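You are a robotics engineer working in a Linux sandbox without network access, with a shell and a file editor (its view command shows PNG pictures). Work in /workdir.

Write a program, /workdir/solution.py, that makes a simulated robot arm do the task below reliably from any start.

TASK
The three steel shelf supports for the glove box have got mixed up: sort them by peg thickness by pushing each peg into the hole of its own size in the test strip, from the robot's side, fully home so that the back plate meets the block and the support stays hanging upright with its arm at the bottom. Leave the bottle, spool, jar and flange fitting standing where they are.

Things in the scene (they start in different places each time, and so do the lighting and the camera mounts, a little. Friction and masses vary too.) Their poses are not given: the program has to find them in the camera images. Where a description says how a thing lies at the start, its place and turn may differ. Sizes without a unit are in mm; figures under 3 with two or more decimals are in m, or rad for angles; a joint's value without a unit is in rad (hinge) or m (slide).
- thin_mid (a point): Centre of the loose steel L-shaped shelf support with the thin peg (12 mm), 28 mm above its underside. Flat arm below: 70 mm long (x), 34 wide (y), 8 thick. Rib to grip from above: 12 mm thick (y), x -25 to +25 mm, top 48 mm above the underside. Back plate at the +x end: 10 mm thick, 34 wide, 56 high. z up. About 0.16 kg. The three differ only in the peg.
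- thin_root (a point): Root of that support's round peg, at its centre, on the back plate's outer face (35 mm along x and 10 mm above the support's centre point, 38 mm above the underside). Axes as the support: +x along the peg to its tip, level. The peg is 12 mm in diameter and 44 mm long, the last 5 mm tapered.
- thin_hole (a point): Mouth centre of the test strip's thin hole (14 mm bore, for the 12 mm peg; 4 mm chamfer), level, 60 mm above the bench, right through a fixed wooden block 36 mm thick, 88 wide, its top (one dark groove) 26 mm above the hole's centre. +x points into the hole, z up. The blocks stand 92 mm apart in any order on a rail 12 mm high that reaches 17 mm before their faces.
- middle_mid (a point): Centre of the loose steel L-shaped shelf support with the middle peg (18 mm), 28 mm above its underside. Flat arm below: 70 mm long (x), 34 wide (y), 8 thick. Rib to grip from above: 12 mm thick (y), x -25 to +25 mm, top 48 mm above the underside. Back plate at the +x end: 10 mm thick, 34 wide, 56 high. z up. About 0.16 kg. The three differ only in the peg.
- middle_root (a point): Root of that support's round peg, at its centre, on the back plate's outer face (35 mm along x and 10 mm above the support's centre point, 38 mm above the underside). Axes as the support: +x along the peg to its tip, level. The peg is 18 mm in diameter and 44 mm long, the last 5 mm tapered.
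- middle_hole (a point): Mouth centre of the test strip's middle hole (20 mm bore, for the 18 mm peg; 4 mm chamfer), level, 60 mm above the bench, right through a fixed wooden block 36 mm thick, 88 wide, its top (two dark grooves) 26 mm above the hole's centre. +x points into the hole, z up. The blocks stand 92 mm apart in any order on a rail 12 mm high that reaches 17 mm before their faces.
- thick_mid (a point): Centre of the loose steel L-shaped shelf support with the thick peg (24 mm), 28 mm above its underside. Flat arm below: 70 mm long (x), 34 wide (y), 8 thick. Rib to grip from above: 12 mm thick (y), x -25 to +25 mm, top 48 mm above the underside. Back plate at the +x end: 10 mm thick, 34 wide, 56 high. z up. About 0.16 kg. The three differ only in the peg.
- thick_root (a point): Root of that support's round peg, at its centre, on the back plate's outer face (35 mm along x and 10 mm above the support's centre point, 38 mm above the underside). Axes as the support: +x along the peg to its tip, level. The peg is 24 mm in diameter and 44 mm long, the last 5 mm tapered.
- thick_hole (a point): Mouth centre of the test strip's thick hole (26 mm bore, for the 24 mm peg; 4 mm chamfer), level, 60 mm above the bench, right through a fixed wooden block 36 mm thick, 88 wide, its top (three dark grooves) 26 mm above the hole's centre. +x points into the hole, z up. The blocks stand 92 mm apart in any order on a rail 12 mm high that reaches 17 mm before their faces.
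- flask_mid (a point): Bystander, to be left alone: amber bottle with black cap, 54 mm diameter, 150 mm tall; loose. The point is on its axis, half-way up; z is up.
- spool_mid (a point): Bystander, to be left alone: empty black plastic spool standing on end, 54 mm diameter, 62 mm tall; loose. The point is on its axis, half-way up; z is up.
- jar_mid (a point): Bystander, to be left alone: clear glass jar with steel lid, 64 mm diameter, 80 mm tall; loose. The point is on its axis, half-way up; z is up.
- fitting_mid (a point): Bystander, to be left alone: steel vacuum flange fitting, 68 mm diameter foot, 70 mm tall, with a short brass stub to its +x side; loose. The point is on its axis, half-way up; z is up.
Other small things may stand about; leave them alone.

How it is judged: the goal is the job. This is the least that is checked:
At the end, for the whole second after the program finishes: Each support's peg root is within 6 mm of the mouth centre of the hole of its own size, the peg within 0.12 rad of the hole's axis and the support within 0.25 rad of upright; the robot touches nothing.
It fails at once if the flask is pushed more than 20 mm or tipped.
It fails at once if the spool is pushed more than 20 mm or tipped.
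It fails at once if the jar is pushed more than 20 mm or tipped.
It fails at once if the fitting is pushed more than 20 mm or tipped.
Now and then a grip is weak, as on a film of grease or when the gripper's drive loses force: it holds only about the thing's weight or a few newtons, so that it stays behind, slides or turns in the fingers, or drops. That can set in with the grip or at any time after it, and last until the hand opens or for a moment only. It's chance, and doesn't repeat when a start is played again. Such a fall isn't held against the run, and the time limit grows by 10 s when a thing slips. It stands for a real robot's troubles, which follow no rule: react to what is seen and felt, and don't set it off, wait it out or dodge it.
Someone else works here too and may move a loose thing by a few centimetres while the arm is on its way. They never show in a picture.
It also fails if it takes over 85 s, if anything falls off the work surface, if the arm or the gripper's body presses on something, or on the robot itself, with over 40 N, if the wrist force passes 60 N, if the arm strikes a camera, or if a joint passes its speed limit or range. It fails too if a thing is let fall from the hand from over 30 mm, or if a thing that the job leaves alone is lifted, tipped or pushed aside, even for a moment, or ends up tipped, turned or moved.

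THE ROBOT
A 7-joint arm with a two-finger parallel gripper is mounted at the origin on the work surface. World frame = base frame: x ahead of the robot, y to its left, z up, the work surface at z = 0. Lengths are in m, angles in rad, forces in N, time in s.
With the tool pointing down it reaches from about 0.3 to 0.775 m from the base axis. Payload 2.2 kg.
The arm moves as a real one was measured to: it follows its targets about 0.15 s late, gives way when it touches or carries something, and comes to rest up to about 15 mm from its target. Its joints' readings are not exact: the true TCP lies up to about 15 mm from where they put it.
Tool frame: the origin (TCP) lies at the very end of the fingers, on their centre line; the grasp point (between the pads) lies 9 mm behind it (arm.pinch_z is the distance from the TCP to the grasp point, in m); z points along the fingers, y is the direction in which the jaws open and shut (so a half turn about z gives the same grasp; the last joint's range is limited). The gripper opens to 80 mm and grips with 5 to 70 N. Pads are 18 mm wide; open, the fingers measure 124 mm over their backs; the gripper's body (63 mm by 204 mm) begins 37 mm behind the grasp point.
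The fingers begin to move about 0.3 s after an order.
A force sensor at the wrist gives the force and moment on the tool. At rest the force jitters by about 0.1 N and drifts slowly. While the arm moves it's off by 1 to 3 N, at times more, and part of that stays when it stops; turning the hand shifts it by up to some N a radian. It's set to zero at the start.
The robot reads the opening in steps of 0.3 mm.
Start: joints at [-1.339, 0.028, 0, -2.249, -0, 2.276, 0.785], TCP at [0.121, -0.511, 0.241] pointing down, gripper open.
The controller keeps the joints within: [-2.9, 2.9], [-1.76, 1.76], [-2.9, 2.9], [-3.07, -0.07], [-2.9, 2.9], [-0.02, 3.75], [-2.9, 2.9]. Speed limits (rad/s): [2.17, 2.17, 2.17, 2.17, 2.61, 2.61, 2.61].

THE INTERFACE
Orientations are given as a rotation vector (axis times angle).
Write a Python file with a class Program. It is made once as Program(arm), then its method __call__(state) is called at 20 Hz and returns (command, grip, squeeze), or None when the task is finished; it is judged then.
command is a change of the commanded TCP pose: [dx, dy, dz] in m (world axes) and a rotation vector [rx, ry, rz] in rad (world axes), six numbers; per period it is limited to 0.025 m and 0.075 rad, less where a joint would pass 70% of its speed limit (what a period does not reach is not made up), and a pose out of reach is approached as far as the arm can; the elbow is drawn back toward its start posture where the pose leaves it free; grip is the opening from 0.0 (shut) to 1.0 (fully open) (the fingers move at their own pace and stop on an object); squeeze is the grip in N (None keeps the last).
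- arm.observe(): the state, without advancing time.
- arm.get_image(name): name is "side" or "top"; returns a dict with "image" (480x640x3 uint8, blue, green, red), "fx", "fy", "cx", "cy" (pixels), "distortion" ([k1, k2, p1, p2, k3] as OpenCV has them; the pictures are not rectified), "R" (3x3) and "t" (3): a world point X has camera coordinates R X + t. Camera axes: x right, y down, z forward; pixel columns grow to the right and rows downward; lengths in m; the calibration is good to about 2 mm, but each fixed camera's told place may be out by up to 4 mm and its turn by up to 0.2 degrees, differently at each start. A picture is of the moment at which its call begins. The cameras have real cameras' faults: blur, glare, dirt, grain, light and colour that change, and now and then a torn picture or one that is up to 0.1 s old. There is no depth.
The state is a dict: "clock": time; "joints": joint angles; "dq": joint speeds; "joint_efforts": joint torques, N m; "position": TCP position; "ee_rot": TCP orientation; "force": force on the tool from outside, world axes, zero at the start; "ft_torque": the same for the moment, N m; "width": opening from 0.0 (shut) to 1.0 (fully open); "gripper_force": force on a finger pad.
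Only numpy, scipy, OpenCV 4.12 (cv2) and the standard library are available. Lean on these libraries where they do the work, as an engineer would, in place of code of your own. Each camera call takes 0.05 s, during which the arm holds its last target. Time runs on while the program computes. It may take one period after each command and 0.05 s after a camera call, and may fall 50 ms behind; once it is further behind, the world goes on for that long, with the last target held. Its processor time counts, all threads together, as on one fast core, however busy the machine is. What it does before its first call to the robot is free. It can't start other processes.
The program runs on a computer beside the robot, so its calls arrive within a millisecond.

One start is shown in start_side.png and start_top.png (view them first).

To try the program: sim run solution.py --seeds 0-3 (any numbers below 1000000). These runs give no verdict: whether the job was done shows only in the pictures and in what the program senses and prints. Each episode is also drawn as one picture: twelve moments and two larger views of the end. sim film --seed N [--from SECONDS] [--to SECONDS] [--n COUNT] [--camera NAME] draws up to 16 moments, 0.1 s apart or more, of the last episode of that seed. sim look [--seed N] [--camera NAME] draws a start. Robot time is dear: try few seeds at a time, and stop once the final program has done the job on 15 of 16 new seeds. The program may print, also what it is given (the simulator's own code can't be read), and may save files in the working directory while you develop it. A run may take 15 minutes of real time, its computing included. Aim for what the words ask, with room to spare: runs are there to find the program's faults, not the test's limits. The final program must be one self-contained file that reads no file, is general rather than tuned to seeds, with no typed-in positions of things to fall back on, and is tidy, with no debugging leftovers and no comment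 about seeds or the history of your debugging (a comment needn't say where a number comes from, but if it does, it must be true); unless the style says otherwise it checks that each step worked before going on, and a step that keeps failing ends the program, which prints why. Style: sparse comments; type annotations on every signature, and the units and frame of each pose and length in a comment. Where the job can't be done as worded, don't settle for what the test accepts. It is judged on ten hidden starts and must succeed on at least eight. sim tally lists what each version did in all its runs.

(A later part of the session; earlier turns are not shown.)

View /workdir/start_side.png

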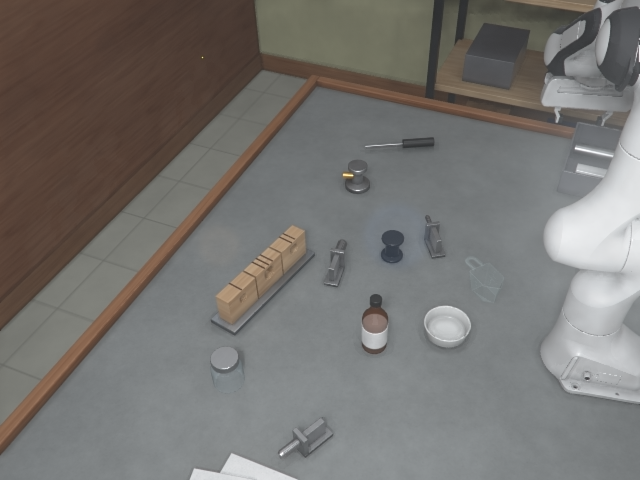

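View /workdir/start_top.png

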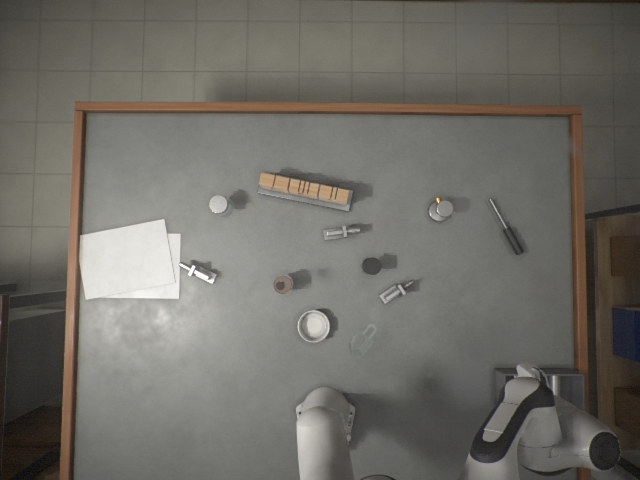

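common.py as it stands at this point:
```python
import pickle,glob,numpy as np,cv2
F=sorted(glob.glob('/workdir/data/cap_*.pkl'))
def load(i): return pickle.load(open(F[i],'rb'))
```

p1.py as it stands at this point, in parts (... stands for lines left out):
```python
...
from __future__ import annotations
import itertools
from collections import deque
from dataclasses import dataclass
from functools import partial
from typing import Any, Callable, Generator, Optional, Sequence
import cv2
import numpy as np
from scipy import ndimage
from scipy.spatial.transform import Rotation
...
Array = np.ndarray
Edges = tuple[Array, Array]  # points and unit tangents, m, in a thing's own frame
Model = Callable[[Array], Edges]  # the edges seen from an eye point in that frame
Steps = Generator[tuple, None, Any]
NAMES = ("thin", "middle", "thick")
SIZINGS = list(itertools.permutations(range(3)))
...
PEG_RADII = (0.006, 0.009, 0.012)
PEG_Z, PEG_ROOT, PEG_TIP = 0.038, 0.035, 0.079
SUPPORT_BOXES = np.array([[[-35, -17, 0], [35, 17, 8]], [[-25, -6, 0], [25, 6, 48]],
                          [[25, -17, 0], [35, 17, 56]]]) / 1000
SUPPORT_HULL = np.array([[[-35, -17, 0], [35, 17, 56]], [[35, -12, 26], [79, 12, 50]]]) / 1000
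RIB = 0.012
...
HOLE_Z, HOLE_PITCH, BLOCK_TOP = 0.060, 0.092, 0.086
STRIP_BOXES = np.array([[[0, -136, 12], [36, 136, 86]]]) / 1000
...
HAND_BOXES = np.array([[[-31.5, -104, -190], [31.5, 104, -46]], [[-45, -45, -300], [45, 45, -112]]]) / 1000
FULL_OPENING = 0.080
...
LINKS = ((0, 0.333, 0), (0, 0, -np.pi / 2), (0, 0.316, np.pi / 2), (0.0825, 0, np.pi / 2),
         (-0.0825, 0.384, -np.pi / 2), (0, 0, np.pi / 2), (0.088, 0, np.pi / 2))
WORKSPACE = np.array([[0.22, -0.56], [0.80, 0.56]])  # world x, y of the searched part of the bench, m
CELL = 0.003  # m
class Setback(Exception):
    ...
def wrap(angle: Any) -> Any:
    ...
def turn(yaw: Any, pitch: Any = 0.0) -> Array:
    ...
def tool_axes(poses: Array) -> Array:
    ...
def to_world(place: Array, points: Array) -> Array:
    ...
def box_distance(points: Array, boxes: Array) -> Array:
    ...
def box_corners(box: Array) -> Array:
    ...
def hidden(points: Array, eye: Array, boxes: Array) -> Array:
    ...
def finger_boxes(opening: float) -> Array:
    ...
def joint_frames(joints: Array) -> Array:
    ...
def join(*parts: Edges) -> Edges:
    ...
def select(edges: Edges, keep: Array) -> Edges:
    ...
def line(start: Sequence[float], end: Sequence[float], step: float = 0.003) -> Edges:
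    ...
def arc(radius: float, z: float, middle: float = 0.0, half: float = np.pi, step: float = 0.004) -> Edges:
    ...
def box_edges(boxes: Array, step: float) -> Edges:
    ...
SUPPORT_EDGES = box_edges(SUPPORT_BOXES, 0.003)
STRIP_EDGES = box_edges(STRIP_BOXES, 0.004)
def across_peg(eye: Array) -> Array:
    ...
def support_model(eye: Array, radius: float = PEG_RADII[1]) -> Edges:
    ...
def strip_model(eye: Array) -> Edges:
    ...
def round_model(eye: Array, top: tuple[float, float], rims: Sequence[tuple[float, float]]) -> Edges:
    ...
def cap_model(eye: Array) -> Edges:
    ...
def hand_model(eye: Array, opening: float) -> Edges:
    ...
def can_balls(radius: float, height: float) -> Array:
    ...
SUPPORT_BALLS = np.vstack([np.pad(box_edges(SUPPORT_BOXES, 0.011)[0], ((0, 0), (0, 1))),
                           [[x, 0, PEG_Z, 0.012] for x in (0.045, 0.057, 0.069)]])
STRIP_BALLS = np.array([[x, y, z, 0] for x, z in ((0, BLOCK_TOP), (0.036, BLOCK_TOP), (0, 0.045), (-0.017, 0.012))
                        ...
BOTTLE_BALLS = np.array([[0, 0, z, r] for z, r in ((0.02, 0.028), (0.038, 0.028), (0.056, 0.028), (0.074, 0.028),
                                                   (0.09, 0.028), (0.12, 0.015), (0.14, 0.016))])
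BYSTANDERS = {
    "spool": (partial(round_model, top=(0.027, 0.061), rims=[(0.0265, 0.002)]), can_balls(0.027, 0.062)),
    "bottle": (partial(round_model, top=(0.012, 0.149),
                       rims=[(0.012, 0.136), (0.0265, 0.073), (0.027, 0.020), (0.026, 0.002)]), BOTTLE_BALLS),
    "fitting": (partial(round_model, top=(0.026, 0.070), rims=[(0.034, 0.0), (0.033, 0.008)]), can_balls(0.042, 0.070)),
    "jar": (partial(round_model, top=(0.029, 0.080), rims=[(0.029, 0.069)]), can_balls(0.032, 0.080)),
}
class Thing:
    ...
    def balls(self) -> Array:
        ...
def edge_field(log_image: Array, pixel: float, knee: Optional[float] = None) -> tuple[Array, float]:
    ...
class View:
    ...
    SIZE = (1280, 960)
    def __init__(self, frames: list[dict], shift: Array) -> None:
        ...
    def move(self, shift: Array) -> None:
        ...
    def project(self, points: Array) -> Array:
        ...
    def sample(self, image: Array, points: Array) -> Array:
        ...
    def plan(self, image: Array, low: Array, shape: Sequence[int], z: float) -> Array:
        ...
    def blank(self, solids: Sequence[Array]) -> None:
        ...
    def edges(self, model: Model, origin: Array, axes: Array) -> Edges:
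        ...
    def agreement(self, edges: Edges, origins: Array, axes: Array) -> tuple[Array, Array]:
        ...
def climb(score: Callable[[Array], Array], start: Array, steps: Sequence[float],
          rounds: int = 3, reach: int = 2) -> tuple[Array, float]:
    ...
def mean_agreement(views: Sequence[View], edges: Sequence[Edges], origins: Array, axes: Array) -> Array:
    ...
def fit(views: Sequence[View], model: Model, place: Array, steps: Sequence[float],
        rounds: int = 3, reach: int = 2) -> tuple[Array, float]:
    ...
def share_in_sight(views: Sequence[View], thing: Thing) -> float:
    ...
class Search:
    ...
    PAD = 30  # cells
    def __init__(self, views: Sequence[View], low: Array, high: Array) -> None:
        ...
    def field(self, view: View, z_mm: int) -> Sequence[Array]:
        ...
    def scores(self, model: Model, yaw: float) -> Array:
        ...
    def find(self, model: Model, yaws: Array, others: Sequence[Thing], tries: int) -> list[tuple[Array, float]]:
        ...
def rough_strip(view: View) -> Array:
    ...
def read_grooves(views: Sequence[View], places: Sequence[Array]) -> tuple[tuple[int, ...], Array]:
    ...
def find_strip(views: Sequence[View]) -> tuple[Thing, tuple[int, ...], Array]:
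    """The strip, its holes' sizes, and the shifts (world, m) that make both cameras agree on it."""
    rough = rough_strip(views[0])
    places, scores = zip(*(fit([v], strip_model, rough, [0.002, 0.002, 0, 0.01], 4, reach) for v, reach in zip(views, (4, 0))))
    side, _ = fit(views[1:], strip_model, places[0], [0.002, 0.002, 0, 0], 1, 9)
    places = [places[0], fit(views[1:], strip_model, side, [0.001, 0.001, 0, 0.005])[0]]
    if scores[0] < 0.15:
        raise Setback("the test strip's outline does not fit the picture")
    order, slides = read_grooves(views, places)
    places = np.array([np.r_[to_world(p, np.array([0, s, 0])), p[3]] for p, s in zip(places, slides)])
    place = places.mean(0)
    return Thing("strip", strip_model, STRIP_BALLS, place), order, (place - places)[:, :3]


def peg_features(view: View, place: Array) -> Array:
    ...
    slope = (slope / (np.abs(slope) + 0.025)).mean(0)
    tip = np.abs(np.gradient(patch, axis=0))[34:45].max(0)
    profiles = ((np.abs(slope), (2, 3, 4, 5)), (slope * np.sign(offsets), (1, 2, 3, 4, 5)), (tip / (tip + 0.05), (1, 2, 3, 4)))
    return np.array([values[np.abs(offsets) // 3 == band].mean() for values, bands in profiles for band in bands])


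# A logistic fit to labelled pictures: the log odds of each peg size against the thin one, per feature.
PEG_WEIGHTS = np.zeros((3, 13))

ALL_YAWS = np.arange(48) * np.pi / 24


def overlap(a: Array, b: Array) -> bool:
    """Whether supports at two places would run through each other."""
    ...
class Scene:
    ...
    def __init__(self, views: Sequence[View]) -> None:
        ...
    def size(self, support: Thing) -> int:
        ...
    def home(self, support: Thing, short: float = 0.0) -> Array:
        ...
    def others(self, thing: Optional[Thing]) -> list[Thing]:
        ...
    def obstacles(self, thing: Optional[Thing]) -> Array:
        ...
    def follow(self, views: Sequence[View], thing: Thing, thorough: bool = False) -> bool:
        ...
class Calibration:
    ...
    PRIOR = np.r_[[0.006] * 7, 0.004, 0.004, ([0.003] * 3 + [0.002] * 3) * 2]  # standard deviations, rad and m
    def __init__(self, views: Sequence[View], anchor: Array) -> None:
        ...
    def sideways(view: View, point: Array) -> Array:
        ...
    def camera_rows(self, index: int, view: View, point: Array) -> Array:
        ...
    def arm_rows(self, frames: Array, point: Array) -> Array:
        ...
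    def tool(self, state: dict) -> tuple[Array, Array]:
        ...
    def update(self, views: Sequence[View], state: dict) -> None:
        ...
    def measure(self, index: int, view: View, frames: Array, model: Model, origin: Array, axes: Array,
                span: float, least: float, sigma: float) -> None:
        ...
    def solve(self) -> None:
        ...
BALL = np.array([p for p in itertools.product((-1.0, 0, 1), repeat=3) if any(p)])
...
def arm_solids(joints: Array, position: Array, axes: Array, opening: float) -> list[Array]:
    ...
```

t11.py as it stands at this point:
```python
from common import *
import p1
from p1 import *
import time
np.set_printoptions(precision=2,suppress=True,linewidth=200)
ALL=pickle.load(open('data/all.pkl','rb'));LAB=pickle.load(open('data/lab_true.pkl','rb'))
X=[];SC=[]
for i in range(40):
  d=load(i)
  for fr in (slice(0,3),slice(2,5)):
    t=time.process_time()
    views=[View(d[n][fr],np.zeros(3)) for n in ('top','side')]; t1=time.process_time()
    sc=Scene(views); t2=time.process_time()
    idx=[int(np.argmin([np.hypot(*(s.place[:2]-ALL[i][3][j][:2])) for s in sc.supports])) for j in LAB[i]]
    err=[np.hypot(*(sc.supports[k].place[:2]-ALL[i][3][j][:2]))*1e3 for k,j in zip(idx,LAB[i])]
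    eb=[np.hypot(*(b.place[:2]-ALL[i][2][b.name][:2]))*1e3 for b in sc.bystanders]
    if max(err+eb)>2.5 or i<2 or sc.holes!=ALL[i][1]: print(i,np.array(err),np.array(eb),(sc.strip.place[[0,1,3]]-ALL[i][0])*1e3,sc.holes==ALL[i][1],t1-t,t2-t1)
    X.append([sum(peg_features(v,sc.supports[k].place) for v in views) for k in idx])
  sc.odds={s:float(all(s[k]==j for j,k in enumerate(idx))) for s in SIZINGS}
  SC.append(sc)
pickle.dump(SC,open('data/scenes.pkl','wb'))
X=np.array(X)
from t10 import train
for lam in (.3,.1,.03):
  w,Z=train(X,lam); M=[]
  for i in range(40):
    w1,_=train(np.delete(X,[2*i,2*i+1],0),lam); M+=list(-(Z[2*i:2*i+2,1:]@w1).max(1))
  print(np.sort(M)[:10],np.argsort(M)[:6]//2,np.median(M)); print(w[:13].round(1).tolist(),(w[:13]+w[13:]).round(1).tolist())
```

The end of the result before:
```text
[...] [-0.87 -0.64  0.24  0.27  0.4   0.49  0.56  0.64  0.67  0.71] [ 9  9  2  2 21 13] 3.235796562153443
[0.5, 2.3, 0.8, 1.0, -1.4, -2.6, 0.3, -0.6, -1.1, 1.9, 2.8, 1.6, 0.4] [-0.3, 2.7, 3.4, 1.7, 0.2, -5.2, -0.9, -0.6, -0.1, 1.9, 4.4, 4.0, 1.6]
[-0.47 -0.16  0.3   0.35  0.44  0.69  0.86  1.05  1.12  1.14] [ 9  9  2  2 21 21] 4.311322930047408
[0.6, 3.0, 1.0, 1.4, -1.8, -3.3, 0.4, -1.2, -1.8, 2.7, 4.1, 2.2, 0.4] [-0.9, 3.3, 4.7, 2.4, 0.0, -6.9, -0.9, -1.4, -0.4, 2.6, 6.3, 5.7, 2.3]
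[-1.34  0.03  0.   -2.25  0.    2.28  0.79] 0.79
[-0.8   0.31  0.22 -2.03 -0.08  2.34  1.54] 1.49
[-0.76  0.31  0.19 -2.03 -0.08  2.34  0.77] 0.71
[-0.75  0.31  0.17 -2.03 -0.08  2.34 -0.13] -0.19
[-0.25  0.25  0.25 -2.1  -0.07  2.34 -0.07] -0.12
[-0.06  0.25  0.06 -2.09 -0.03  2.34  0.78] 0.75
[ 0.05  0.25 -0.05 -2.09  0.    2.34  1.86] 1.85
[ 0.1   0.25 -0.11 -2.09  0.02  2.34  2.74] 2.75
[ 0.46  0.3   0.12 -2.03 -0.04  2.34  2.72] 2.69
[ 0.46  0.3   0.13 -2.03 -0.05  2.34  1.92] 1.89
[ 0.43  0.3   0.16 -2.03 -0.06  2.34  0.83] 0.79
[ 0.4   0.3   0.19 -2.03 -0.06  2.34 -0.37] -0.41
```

```bash
cd /workdir; cat > id.py <<'E'
from common import *
from p1 import *
np.set_printoptions(precision=1,suppress=True,linewidth=200)
for f in sorted(glob.glob('data/e1_*')):
  log,_=pickle.load(open(f,'rb'))
  t=np.array([l[0]['clock'] for l in log]);A=[];Y=[]
  q=np.array([l[0]['joints'] for l in log]);dq=np.array([l[0]['dq'] for l in log])
  for i in range(2,len(log)-2):
    st=log[i][0]
    if np.linalg.norm(st['force'])>3.5 or t[i+1]-t[i-2]>.16 or np.abs(dq[i]).max()<.05: continue
    fr=joint_frames(q[i]);J=np.vstack([np.cross(fr[:,:3,2],st['position']-fr[:,:3,3]).T,fr[:,:3,2].T*.2])
    p,yaw=log[i-1][1:3]
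    e=np.r_[p-st['position'],.2*(Rotation.from_matrix(turn(yaw)*[1,-1,-1])*Rotation.from_rotvec(st['ee_rot']).inv()).as_rotvec()]
    A.append(np.c_[J*dq[i],J*np.tanh(dq[i]/.02),J*(dq[i+1]-dq[i-1])/.1,np.eye(6)]);Y.append(e)
  A=np.array(A);Y=np.array(Y);A2=A.reshape(-1,27)
  x=np.linalg.solve(A2.T@A2+1e-4*np.eye(27),A2.T@Y.ravel())
  print(x[:21].reshape(3,7)*1e3,x[21:]*1e3,'res',(Y-A@x).std(0)*1e3)
E
python3 id.py
```

```text
[[134.1 167.9 144.1 172.5 181.5 224.9 213.8]
 [ -0.9   7.6  -1.4   5.7   7.6  13.1   2.7]
 [ 11.9  12.7   9.1   8.3  10.5  16.9  12.5]] [ 0.1  1.   0.6  0.9 -0.5  0.2] res [3.1 2.2 2.3 2.4 1.8 2.5]
[[134.  167.5 144.4 171.9 181.  225.8 214. ]
 [ -0.9   7.6  -1.4   5.8   7.7  12.8   2.6]
 [ 12.   12.6   9.1   8.3  10.5  16.8  12.5]] [ 0.1  1.   0.6  0.9 -0.5  0.2] res [3.1 2.2 2.3 2.4 1.9 2.5]
```

```bash
cd /workdir; python3 - <<'E'
s=open('p1.py').read()
s=s.replace("PEG_WEIGHTS = np.zeros((3, 13))","""PEG_WEIGHTS = np.array([[0.0] * 13,
                        [0.5, 2.3, 0.8, 1.0, -1.4, -2.6, 0.3, -0.6, -1.1, 1.9, 2.8, 1.6, 0.4],
                        [-0.3, 2.7, 3.4, 1.7, 0.2, -5.2, -0.9, -0.6, -0.1, 1.9, 4.4, 4.0, 1.6]])""")
s=s.replace("""    rough = rough_strip(views[0])
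    places, scores = zip(*(fit([v], strip_model, rough, [0.002, 0.002, 0, 0.01], 4, reach) for v, reach in zip(views, (4, 0))))
    side, _ = fit(views[1:], strip_model, places[0], [0.002, 0.002, 0, 0], 1, 9)
    places = [places[0], fit(views[1:], strip_model, side, [0.001, 0.001, 0, 0.005])[0]]
    if scores[0] < 0.15:
        raise Setback("the test strip's outline does not fit the picture")
""","""    top, score = fit(views[:1], strip_model, rough_strip(views[0]), [0.002, 0.002, 0, 0.01], 4, 4)
    if score < 0.15:
        raise Setback("the test strip's outline does not fit the picture")
    side, _ = fit(views[1:], strip_model, top, [0.002, 0.002, 0, 0], 1, 9)
    places = [top, fit(views[1:], strip_model, side, [0.001, 0.001, 0, 0.005])[0]]
""")
open('p1.py','w').write(s)
E
cat > p2.py <<'E'


# ---------------------------------------------------------------- planning

OPENING = 0.046  # m
STANDOFF = PEG_TIP - PEG_ROOT + 0.010  # how far short of home the insertion starts, m
TRAVEL_Z = 0.178  # TCP height at which the empty hand clears everything, m
SPEED, TURN_SPEED = 0.40, 1.3  # m/s, rad/s


def room(origins: Array, axes: Array, boxes: Array, balls: Array) -> Array:
    """For each pose of the boxes, the least gap to the balls, m."""
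    reach = np.linalg.norm(np.abs(boxes[..., :2]).max((0, 1))) + 0.07
    near = ((balls[:, :2] > origins[:, :2].min(0) - reach) & (balls[:, :2] < origins[:, :2].max(0) + reach)).all(1)
    local = (balls[near, :3] - origins[:, None]).astype(np.float32) @ axes.astype(np.float32)
    return (box_distance(local, boxes) - balls[near, 3]).min(1, initial=0.05)


def hand_room(poses: Array, opening: float, balls: Array) -> Array:
    return room(poses[:, :3], tool_axes(poses), np.vstack([HAND_BOXES, finger_boxes(opening)]), balls)


def support_room(places: Array, balls: Array) -> Array:
    return room(places[:, :3], turn(places[:, 3]), SUPPORT_HULL, balls)


def hand_at(places: Array, grips: Array) -> Array:
    """Hand poses for supports' places. A grip is the TCP's x, z (m), pitch and yaw (rad) in the support's frame."""
    x, y, z, yaw = np.moveaxis(places, -1, 0)
    ahead, up, pitch, twist = np.moveaxis(grips, -1, 0)
    return np.stack(np.broadcast_arrays(x + ahead * np.cos(yaw), y + ahead * np.sin(yaw), z + up, yaw + twist, pitch), -1)


def place_of(poses: Array, grips: Array) -> Array:
    """The inverse of hand_at."""
    x, y, z, yaw, _ = np.moveaxis(poses, -1, 0)
    ahead, up, _, twist = np.moveaxis(grips, -1, 0)
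    return np.stack([x - ahead * np.cos(yaw - twist), y - ahead * np.sin(yaw - twist), z - up, yaw - twist], -1)


def raised(pose: Array, height: Any) -> Array:
    return pose + np.multiply.outer(height, np.eye(pose.shape[-1])[2])


def joint_7(pose: Array) -> Array:
    """Roughly the last joint's angle for hand poses."""
    return np.pi / 4 + np.arctan2(pose[..., 1], pose[..., 0]) - pose[..., 3]


def duration(start: Array, end: Array) -> Array:
    """The least time for straight moves between hand poses, s."""
    turning = np.maximum(np.linalg.norm(end[..., 3:] - start[..., 3:], axis=-1), np.abs(joint_7(end) - joint_7(start)) / 1.3)
    return np.maximum(np.linalg.norm(end[..., :3] - start[..., :3], axis=-1) / SPEED, turning / TURN_SPEED)


def rib_grips() -> Array:
    """Grips on the rib that miss the back plate. A twisted one turns the support straight as it closes."""
    grips = np.array(list(itertools.product((0.007, 0.0, -0.007, -0.014), (0.027, 0.033), (0, -0.13, 0.13, -0.26, 0.26),
                                            (0, -0.15, 0.15, -0.3, 0.3, -0.45, 0.45, -0.6, 0.6))))
    poses = hand_at(np.zeros(4), grips)
    plate = np.array([[0.025, y, z, 0] for y in np.linspace(-0.017, 0.017, 9) for z in (0.03, 0.056)])
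    gaps = [room(poses[:, :3], tool_axes(poses), finger_boxes(opening), plate) for opening in (OPENING, 0.03)]
    return grips[np.minimum(*gaps) > 0.006]


RIB_GRIPS = rib_grips()
# A pinch across the top of the back plate, for a support whose rib the hand can't get at.
PLATE_GRIP = np.array([0.030, 0.050, 0.0, np.pi / 2])


@dataclass
class Grasp:
    pose: Array  # the hand's, when it closes
    grip: Array  # once closed
    goal: Array  # the place to carry the support to, its yaw unwrapped like the hand's
    gap: float  # the least clearance where it is picked up and put down, m


def unwind(pose: Array, grip: Array, goal: Array, gap: float, now: Array) -> Grasp:
    """The quickest of the equivalent half turns of the hand that keeps the last joint in range."""
    options = []
    for halves, wholes in itertools.product(range(-4, 5), range(-2, 3)):
        sign = (-1) ** halves
        grasp = Grasp(pose * [1, 1, 1, 1, sign] + [0, 0, 0, np.pi * halves, 0],
                      grip * [1, 1, sign, 1] + [0, 0, 0, np.pi * halves], goal + [0, 0, 0, 2 * np.pi * wholes], gap)
        end = hand_at(grasp.goal, grasp.grip)
        beyond = max(abs(joint_7(grasp.pose)), abs(joint_7(end)), 2.72) - 2.72
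        options.append((100 * beyond + duration(now, grasp.pose) + 1.5 * duration(grasp.pose, end), grasp))
    return min(options, key=lambda option: option[0])[1]


def pick_room(place: Array, grips: Array, balls: Array) -> Array:
    """Clearance of the open hand on its way down, and of the support if the grip turns it, m."""
    poses = hand_at(place, grips)
    gaps = [hand_room(raised(poses, height), OPENING, balls) for height in (0, 0.03)]
    standing = support_room(place[None], balls)
    swung = support_room(place_of(poses, grips * [1, 1, 1, 0]), balls)
    return np.minimum.reduce([*gaps, np.where(swung < standing - 0.002, swung - 0.003, 0.05)])


def plan_grasp(scene: Scene, support: Thing, now: Array, goal: Optional[Array] = None) -> Grasp:
    """The roomiest plain grasp on the rib for taking a support to its hole, or else to the given place."""
    balls, held = scene.obstacles(support), RIB_GRIPS * [1, 1, 1, 0]
    gaps = pick_room(support.place, RIB_GRIPS, balls)
    if goal is None:
        goal = scene.home(support, STANDOFF)
        home = scene.home(support)
        loose = np.vstack([t.balls() for t in scene.others(support) if t is not scene.strip])
        plain, which = np.unique(held, axis=0, return_inverse=True)
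        hand = np.minimum.reduce([hand_room(hand_at(p, plain), OPENING, balls) for p in (goal, raised(goal, 0.03))]
                                 + [hand_room(hand_at(home, plain), OPENING, loose),
                                    room(hand_at(home, plain)[:, :3], tool_axes(hand_at(home, plain)), HAND_BOXES, balls) + 0.004])
        gaps = np.minimum(gaps, np.minimum(hand[which], support_room(np.array([goal, home]), loose).min() + 0.003))
    oddness = np.abs(RIB_GRIPS - RIB_GRIPS[0]) @ [0.2, 0.2, 0.010, 0.012]
    best = np.argmax(np.minimum(gaps, 0.016) + 2 * np.minimum(gaps, 0.009) - oddness)
    return unwind(hand_at(support.place, RIB_GRIPS[best]), held[best], goal, float(gaps[best]), now)
E
cat p1.py p2.py > core.py; cat > t12.py <<'E'
from common import *
import core,sys; sys.modules['p1']=core
from core import *
import time
np.set_printoptions(precision=2,suppress=True,linewidth=200)
SC=pickle.load(open('data/scenes.pkl','rb'));print(len(RIB_GRIPS),RIB_GRIPS[0])
for i,sc in enumerate(SC):
    left=sorted(sc.supports,key=sc.size);txt=[];t=time.process_time()
    near=[round(1e3*float(support_room(s.place[None],sc.obstacles(s))[0])) for s in left]
    while left:
        G=[plan_grasp(sc,s,np.array([.5,0,.2,0,0])) for s in left]
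        k=next((k for k,g in enumerate(G) if g.gap>.008),int(np.argmax([g.gap for g in G])))
        s=left.pop(k);g=G[k]
        txt.append('%d gap %2.0f x%3.0f z%2.0f p%5.2f d%5.2f q7 %4.1f %4.1f'%(sc.size(s),g.gap*1e3,g.grip[0]*1e3,g.grip[1]*1e3,g.grip[2],wrap(2*(g.pose[3]-s.place[3]))/2,joint_7(g.pose),joint_7(hand_at(g.goal,g.grip)))); s.place=sc.home(s)
    print('%2d'%i,' | '.join(txt),near,'%.2f'%(time.process_time()-t))
E
python3 t12.py
```

```text
218 [0.01 0.03 0.   0.  ]
 0 0 gap 20 x  0 z27 p-0.26 d-0.30 q7  1.8  1.2 | 1 gap 10 x -7 z27 p 0.00 d-0.60 q7  0.5 -2.1 | 2 gap 19 x  7 z33 p 0.00 d 0.00 q7  0.8 -1.8 [50, 50, 50] 0.16
 1 0 gap 18 x  7 z27 p-0.26 d 0.00 q7  2.0  0.6 | 2 gap 19 x  7 z33 p 0.00 d 0.00 q7  1.3  0.7 | 1 gap 19 x  7 z33 p 0.00 d 0.00 q7 -0.1  0.9 [6, 31, 33] 0.15
 2 1 gap 18 x -7 z27 p 0.00 d-0.60 q7  0.0 -2.0 | 2 gap 16 x  7 z33 p 0.00 d 0.00 q7  1.4 -2.2 | 0 gap  3 x  0 z33 p-0.26 d 0.00 q7  0.0 -2.3 [50, 39, 46] 0.17
 3 0 gap 18 x -7 z27 p 0.00 d-0.60 q7 -0.8 -2.3 | 1 gap  5 x  7 z33 p 0.00 d 0.00 q7  0.6 -2.4 | 2 gap  5 x  7 z27 p 0.00 d 0.00 q7  0.3  0.5 [50, 50, 40] 0.19
 4 0 gap 19 x  7 z33 p 0.00 d 0.00 q7 -0.1  0.8 | 1 gap 16 x-14 z33 p 0.00 d 0.30 q7 -1.3  1.0 | 2 gap 18 x  7 z33 p 0.00 d 0.00 q7  0.8  0.7 [20, 34, 50] 0.19
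 5 2 gap 19 x  7 z33 p 0.00 d 0.00 q7  0.6 -1.9 | 0 gap 13 x  7 z27 p 0.00 d 0.00 q7  0.6  1.1 | 1 gap -12 x  0 z27 p 0.00 d 0.00 q7 -0.4  1.0 [38, 50, 44] 0.16
 6 0 gap 19 x  7 z33 p 0.00 d 0.00 q7 -0.5 -2.1 | 1 gap 18 x  7 z33 p 0.00 d 0.00 q7  1.6 -2.0 | 2 gap 14 x  7 z33 p 0.00 d 0.00 q7  0.6  0.9 [35, 50, 50] 0.20
 7 0 gap 18 x  7 z33 p 0.00 d 0.00 q7 -2.1  1.1 | 2 gap 19 x  7 z33 p 0.00 d 0.00 q7 -0.2  0.8 | 1 gap 14 x  0 z27 p 0.00 d 0.15 q7  1.6  1.0 [50, 50, 50] 0.19
 8 0 gap 17 x  7 z27 p-0.13 d 0.00 q7  1.8  0.6 | 1 gap 15 x -7 z27 p 0.00 d-0.60 q7 -0.1 -2.4 | 2 gap 13 x  7 z27 p 0.00 d 0.00 q7  1.3 -2.7 [50, 37, 50] 0.14
 9 0 gap 15 x  0 z33 p 0.00 d 0.00 q7  0.0  0.3 | 1 gap 12 x-14 z27 p 0.13 d-0.30 q7  0.8 -2.7 | 2 gap 16 x  7 z33 p 0.00 d 0.00 q7 -1.0  0.7 [35, 29, 33] 0.14
10 0 gap 16 x  7 z33 p 0.00 d 0.00 q7 -0.9  1.0 | 1 gap 16 x  7 z33 p 0.00 d 0.00 q7 -1.1  1.2 | 2 gap 19 x  7 z33 p 0.00 d 0.00 q7  2.0  0.9 [39, 34, 50] 0.14
11 0 gap 16 x  7 z33 p 0.00 d 0.00 q7 -0.1  0.9 | 1 gap 19 x  7 z33 p 0.00 d 0.00 q7  2.2  1.2 | 2 gap 17 x -7 z27 p 0.00 d-0.60 q7  1.6  1.0 [50, 50, 50] 0.14
12 1 gap  4 x  7 z33 p 0.00 d 0.00 q7 -0.4  1.0 | 2 gap  1 x  0 z33 p 0.26 d 0.00 q7 -0.1  1.2 | 0 gap -4 x  0 z27 p-0.26 d 0.00 q7 -0.2 -1.8 [50, 50, 29] 0.13
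13 0 gap 16 x  7 z33 p 0.00 d 0.00 q7  0.3 -2.4 | 1 gap 16 x  7 z33 p 0.00 d 0.00 q7  1.7 -2.2 | 2 gap 19 x  7 z33 p 0.00 d 0.00 q7 -0.0  1.1 [50, 50, 50] 0.14
14 0 gap 13 x  7 z33 p 0.13 d 0.15 q7 -0.7 -2.4 | 1 gap 15 x  7 z33 p 0.00 d 0.00 q7 -0.4 -2.3 | 2 gap 19 x  7 z33 p 0.00 d 0.00 q7 -1.0  0.6 [24, 29, 50] 0.17
15 0 gap 19 x  7 z33 p 0.00 d 0.00 q7  1.0  0.9 | 1 gap 19 x  7 z33 p 0.00 d 0.00 q7 -1.5  0.8 | 2 gap 17 x -7 z27 p 0.00 d-0.60 q7  1.4 -2.0 [50, 50, 50] 0.15
16 0 gap 16 x  7 z33 p 0.00 d 0.00 q7  1.6  0.5 | 1 gap 19 x  7 z33 p 0.00 d 0.00 q7  2.6  0.4 | 2 gap 19 x  7 z33 p 0.00 d 0.00 q7  0.1  0.7 [50, 50, 50] 0.14
17 0 gap 19 x  7 z33 p 0.00 d 0.00 q7  0.2 -2.0 | 1 gap 19 x  7 z33 p 0.00 d 0.00 q7 -0.9 -2.4 | 2 gap 19 x  7 z33 p 0.00 d 0.00 q7 -1.9  1.0 [50, 19, 50] 0.19
18 0 gap 20 x -7 z27 p-0.13 d-0.45 q7  1.3  0.8 | 1 gap 19 x  7 z33 p 0.00 d 0.00 q7 -0.2  0.9 | 2 gap 19 x  7 z33 p 0.00 d 0.00 q7  0.5  0.6 [50, 50, 50] 0.16
19 1 gap 19 x  7 z33 p 0.00 d 0.00 q7  1.9 -2.0 | 2 gap 19 x  7 z33 p 0.00 d 0.00 q7  0.9  1.0 | 0 gap -9 x -7 z27 p 0.00 d 0.00 q7  0.2  1.3 [50, 50, 24] 0.19
20 0 gap 16 x  7 z33 p 0.00 d 0.00 q7  0.4 -2.5 | 1 gap 15 x  7 z33 p 0.00 d 0.00 q7 -1.7  0.8 | 2 gap  8 x  7 z27 p 0.00 d 0.00 q7  1.2 -2.2 [31, 50, 38] 0.19
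21 1 gap 17 x  7 z33 p 0.00 d 0.00 q7  0.8 -2.1 | 2 gap 19 x  7 z33 p 0.00 d 0.00 q7  2.1  0.9 | 0 gap 19 x  7 z33 p 0.00 d 0.00 q7 -1.8  0.7 [50, 50, 50] 0.17
22 0 gap 10 x  0 z33 p 0.26 d 0.00 q7  1.5  0.7 | 1 gap 11 x  0 z33 p 0.26 d 0.00 q7  2.6  0.4 | 2 gap -3 x  7 z27 p 0.00 d 0.00 q7 -0.2 -2.6 [50, 27, 50] 0.17
23 0 gap 17 x  7 z33 p 0.00 d 0.00 q7  1.1  0.7 | 1 gap 19 x  7 z33 p 0.00 d 0.00 q7  1.3  0.9 | 2 gap 19 x  7 z33 p 0.00 d 0.00 q7  0.6  0.6 [50, 50, 50] 0.14
24 0 gap 19 x  7 z33 p 0.00 d 0.00 q7 -0.7 -2.0 | 1 gap 18 x  0 z27 p-0.26 d 0.15 q7 -0.9  0.9 | 2 gap 19 x  7 z33 p 0.00 d 0.00 q7  0.1 -2.4 [50, 34, 50] 0.13
25 1 gap -8 x  0 z33 p 0.26 d 0.00 q7  2.5  1.0 | 0 gap -9 x  0 z33 p 0.26 d 0.00 q7  0.9  1.3 | 2 gap -24 x  7 z27 p 0.00 d 0.00 q7  0.1  1.1 [32, 50, 30] 0.18
26 0 gap 19 x  7 z33 p 0.00 d 0.00 q7 -0.8  0.6 | 1 gap 19 x  7 z33 p 0.00 d 0.00 q7  0.8  0.8 | 2 gap 19 x  7 z33 p 0.00 d 0.00 q7 -1.0  0.9 [50, 50, 50] 0.16
27 0 gap 18 x -7 z27 p 0.00 d-0.60 q7  1.4  0.9 | 1 gap 19 x  7 z33 p 0.00 d 0.00 q7 -0.7  0.7 | 2 gap 19 x  7 z33 p 0.00 d 0.00 q7  0.9  0.6 [50, 26, 50] 0.16
28 0 gap 19 x  7 z33 p 0.00 d 0.00 q7  2.4  1.1 | 1 gap 19 x  7 z33 p 0.00 d 0.00 q7  0.9  1.2 | 2 gap 19 x  7 z33 p 0.00 d 0.00 q7 -0.7  0.9 [50, 50, 15] 0.15
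29 0 gap 19 x  7 z33 p 0.00 d 0.00 q7  0.8 -1.9 | 1 gap 11 x-14 z27 p 0.00 d-0.45 q7  1.1  1.1 | 2 gap 19 x  7 z33 p 0.00 d 0.00 q7 -1.3  0.9 [50, 31, 36] 0.16
30 0 gap 18 x  7 z33 p 0.00 d 0.00 q7  2.1  0.8 | 1 gap 19 x  7 z33 p 0.00 d 0.00 q7  0.6  0.6 | 2 gap 15 x  7 z33 p 0.00 d 0.00 q7  0.6  0.9 [50, 50, 50] 0.15
31 0 gap 19 x  7 z33 p 0.00 d 0.00 q7  0.7 -2.7 | 1 gap 19 x  7 z33 p 0.00 d 0.00 q7  1.0 -2.6 | 2 gap  2 x-14 z27 p-0.26 d 0.60 q7 -0.0  0.7 [50, 31, 32] 0.18
32 2 gap 16 x  7 z33 p 0.00 d 0.00 q7 -0.3  0.7 | 1 gap 19 x  7 z33 p 0.00 d 0.00 q7  2.0  0.5 | 0 gap 16 x  7 z33 p 0.00 d 0.00 q7  0.5 -2.3 [50, 50, 50] 0.18
33 0 gap 19 x  7 z33 p 0.00 d 0.00 q7  0.2  0.7 | 1 gap 19 x  7 z33 p 0.00 d 0.00 q7  0.2  0.6 | 2 gap 19 x  7 z33 p 0.00 d 0.00 q7  0.7  0.9 [50, 50, 50] 0.16
34 0 gap 17 x -7 z33 p 0.00 d 0.60 q7  0.2  0.5 | 1 gap 19 x  7 z33 p 0.00 d 0.00 q7  2.1  0.8 | 2 gap 19 x  7 z33 p 0.00 d 0.00 q7  0.5  0.7 [50, 50, 50] 0.15
35 0 gap 19 x  7 z33 p 0.00 d 0.00 q7  1.9  0.7 | 2 gap 19 x  7 z33 p 0.00 d 0.00 q7 -1.0  0.5 | 1 gap  7 x-14 z33 p 0.26 d-0.45 q7 -1.8  0.9 [28, 46, 49] 0.16
36 0 gap 19 x  7 z33 p 0.00 d 0.00 q7  0.1  0.8 | 1 gap 16 x  0 z27 p-0.26 d-0.30 q7  1.4  0.5 | 2 gap 19 x  7 z33 p 0.00 d 0.00 q7  2.0  0.7 [50, 50, 50] 0.13
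37 1 gap 19 x  7 z33 p 0.00 d 0.00 q7  0.9 -2.5 | 2 gap 19 x  7 z33 p 0.00 d 0.00 q7  1.1 -2.1 | 0 gap  3 x -7 z27 p 0.26 d-0.60 q7  0.9 -2.3 [38, 50, 20] 0.16
38 0 gap 16 x  0 z27 p-0.13 d 0.15 q7 -0.2  0.4 | 1 gap 19 x  7 z33 p 0.00 d 0.00 q7  0.4  0.6 | 2 gap 19 x  7 z33 p 0.00 d 0.00 q7  0.6 -2.4 [50, 49, 50] 0.17
39 0 gap 19 x  7 z33 p 0.00 d 0.00 q7 -1.9  0.5 | 1 gap 15 x  0 z33 p-0.13 d 0.15 q7 -0.0 -2.5 | 2 gap 12 x  0 z27 p 0.13 d 0.30 q7  0.9 -2.3 [50, 26, 28] 0.13
```

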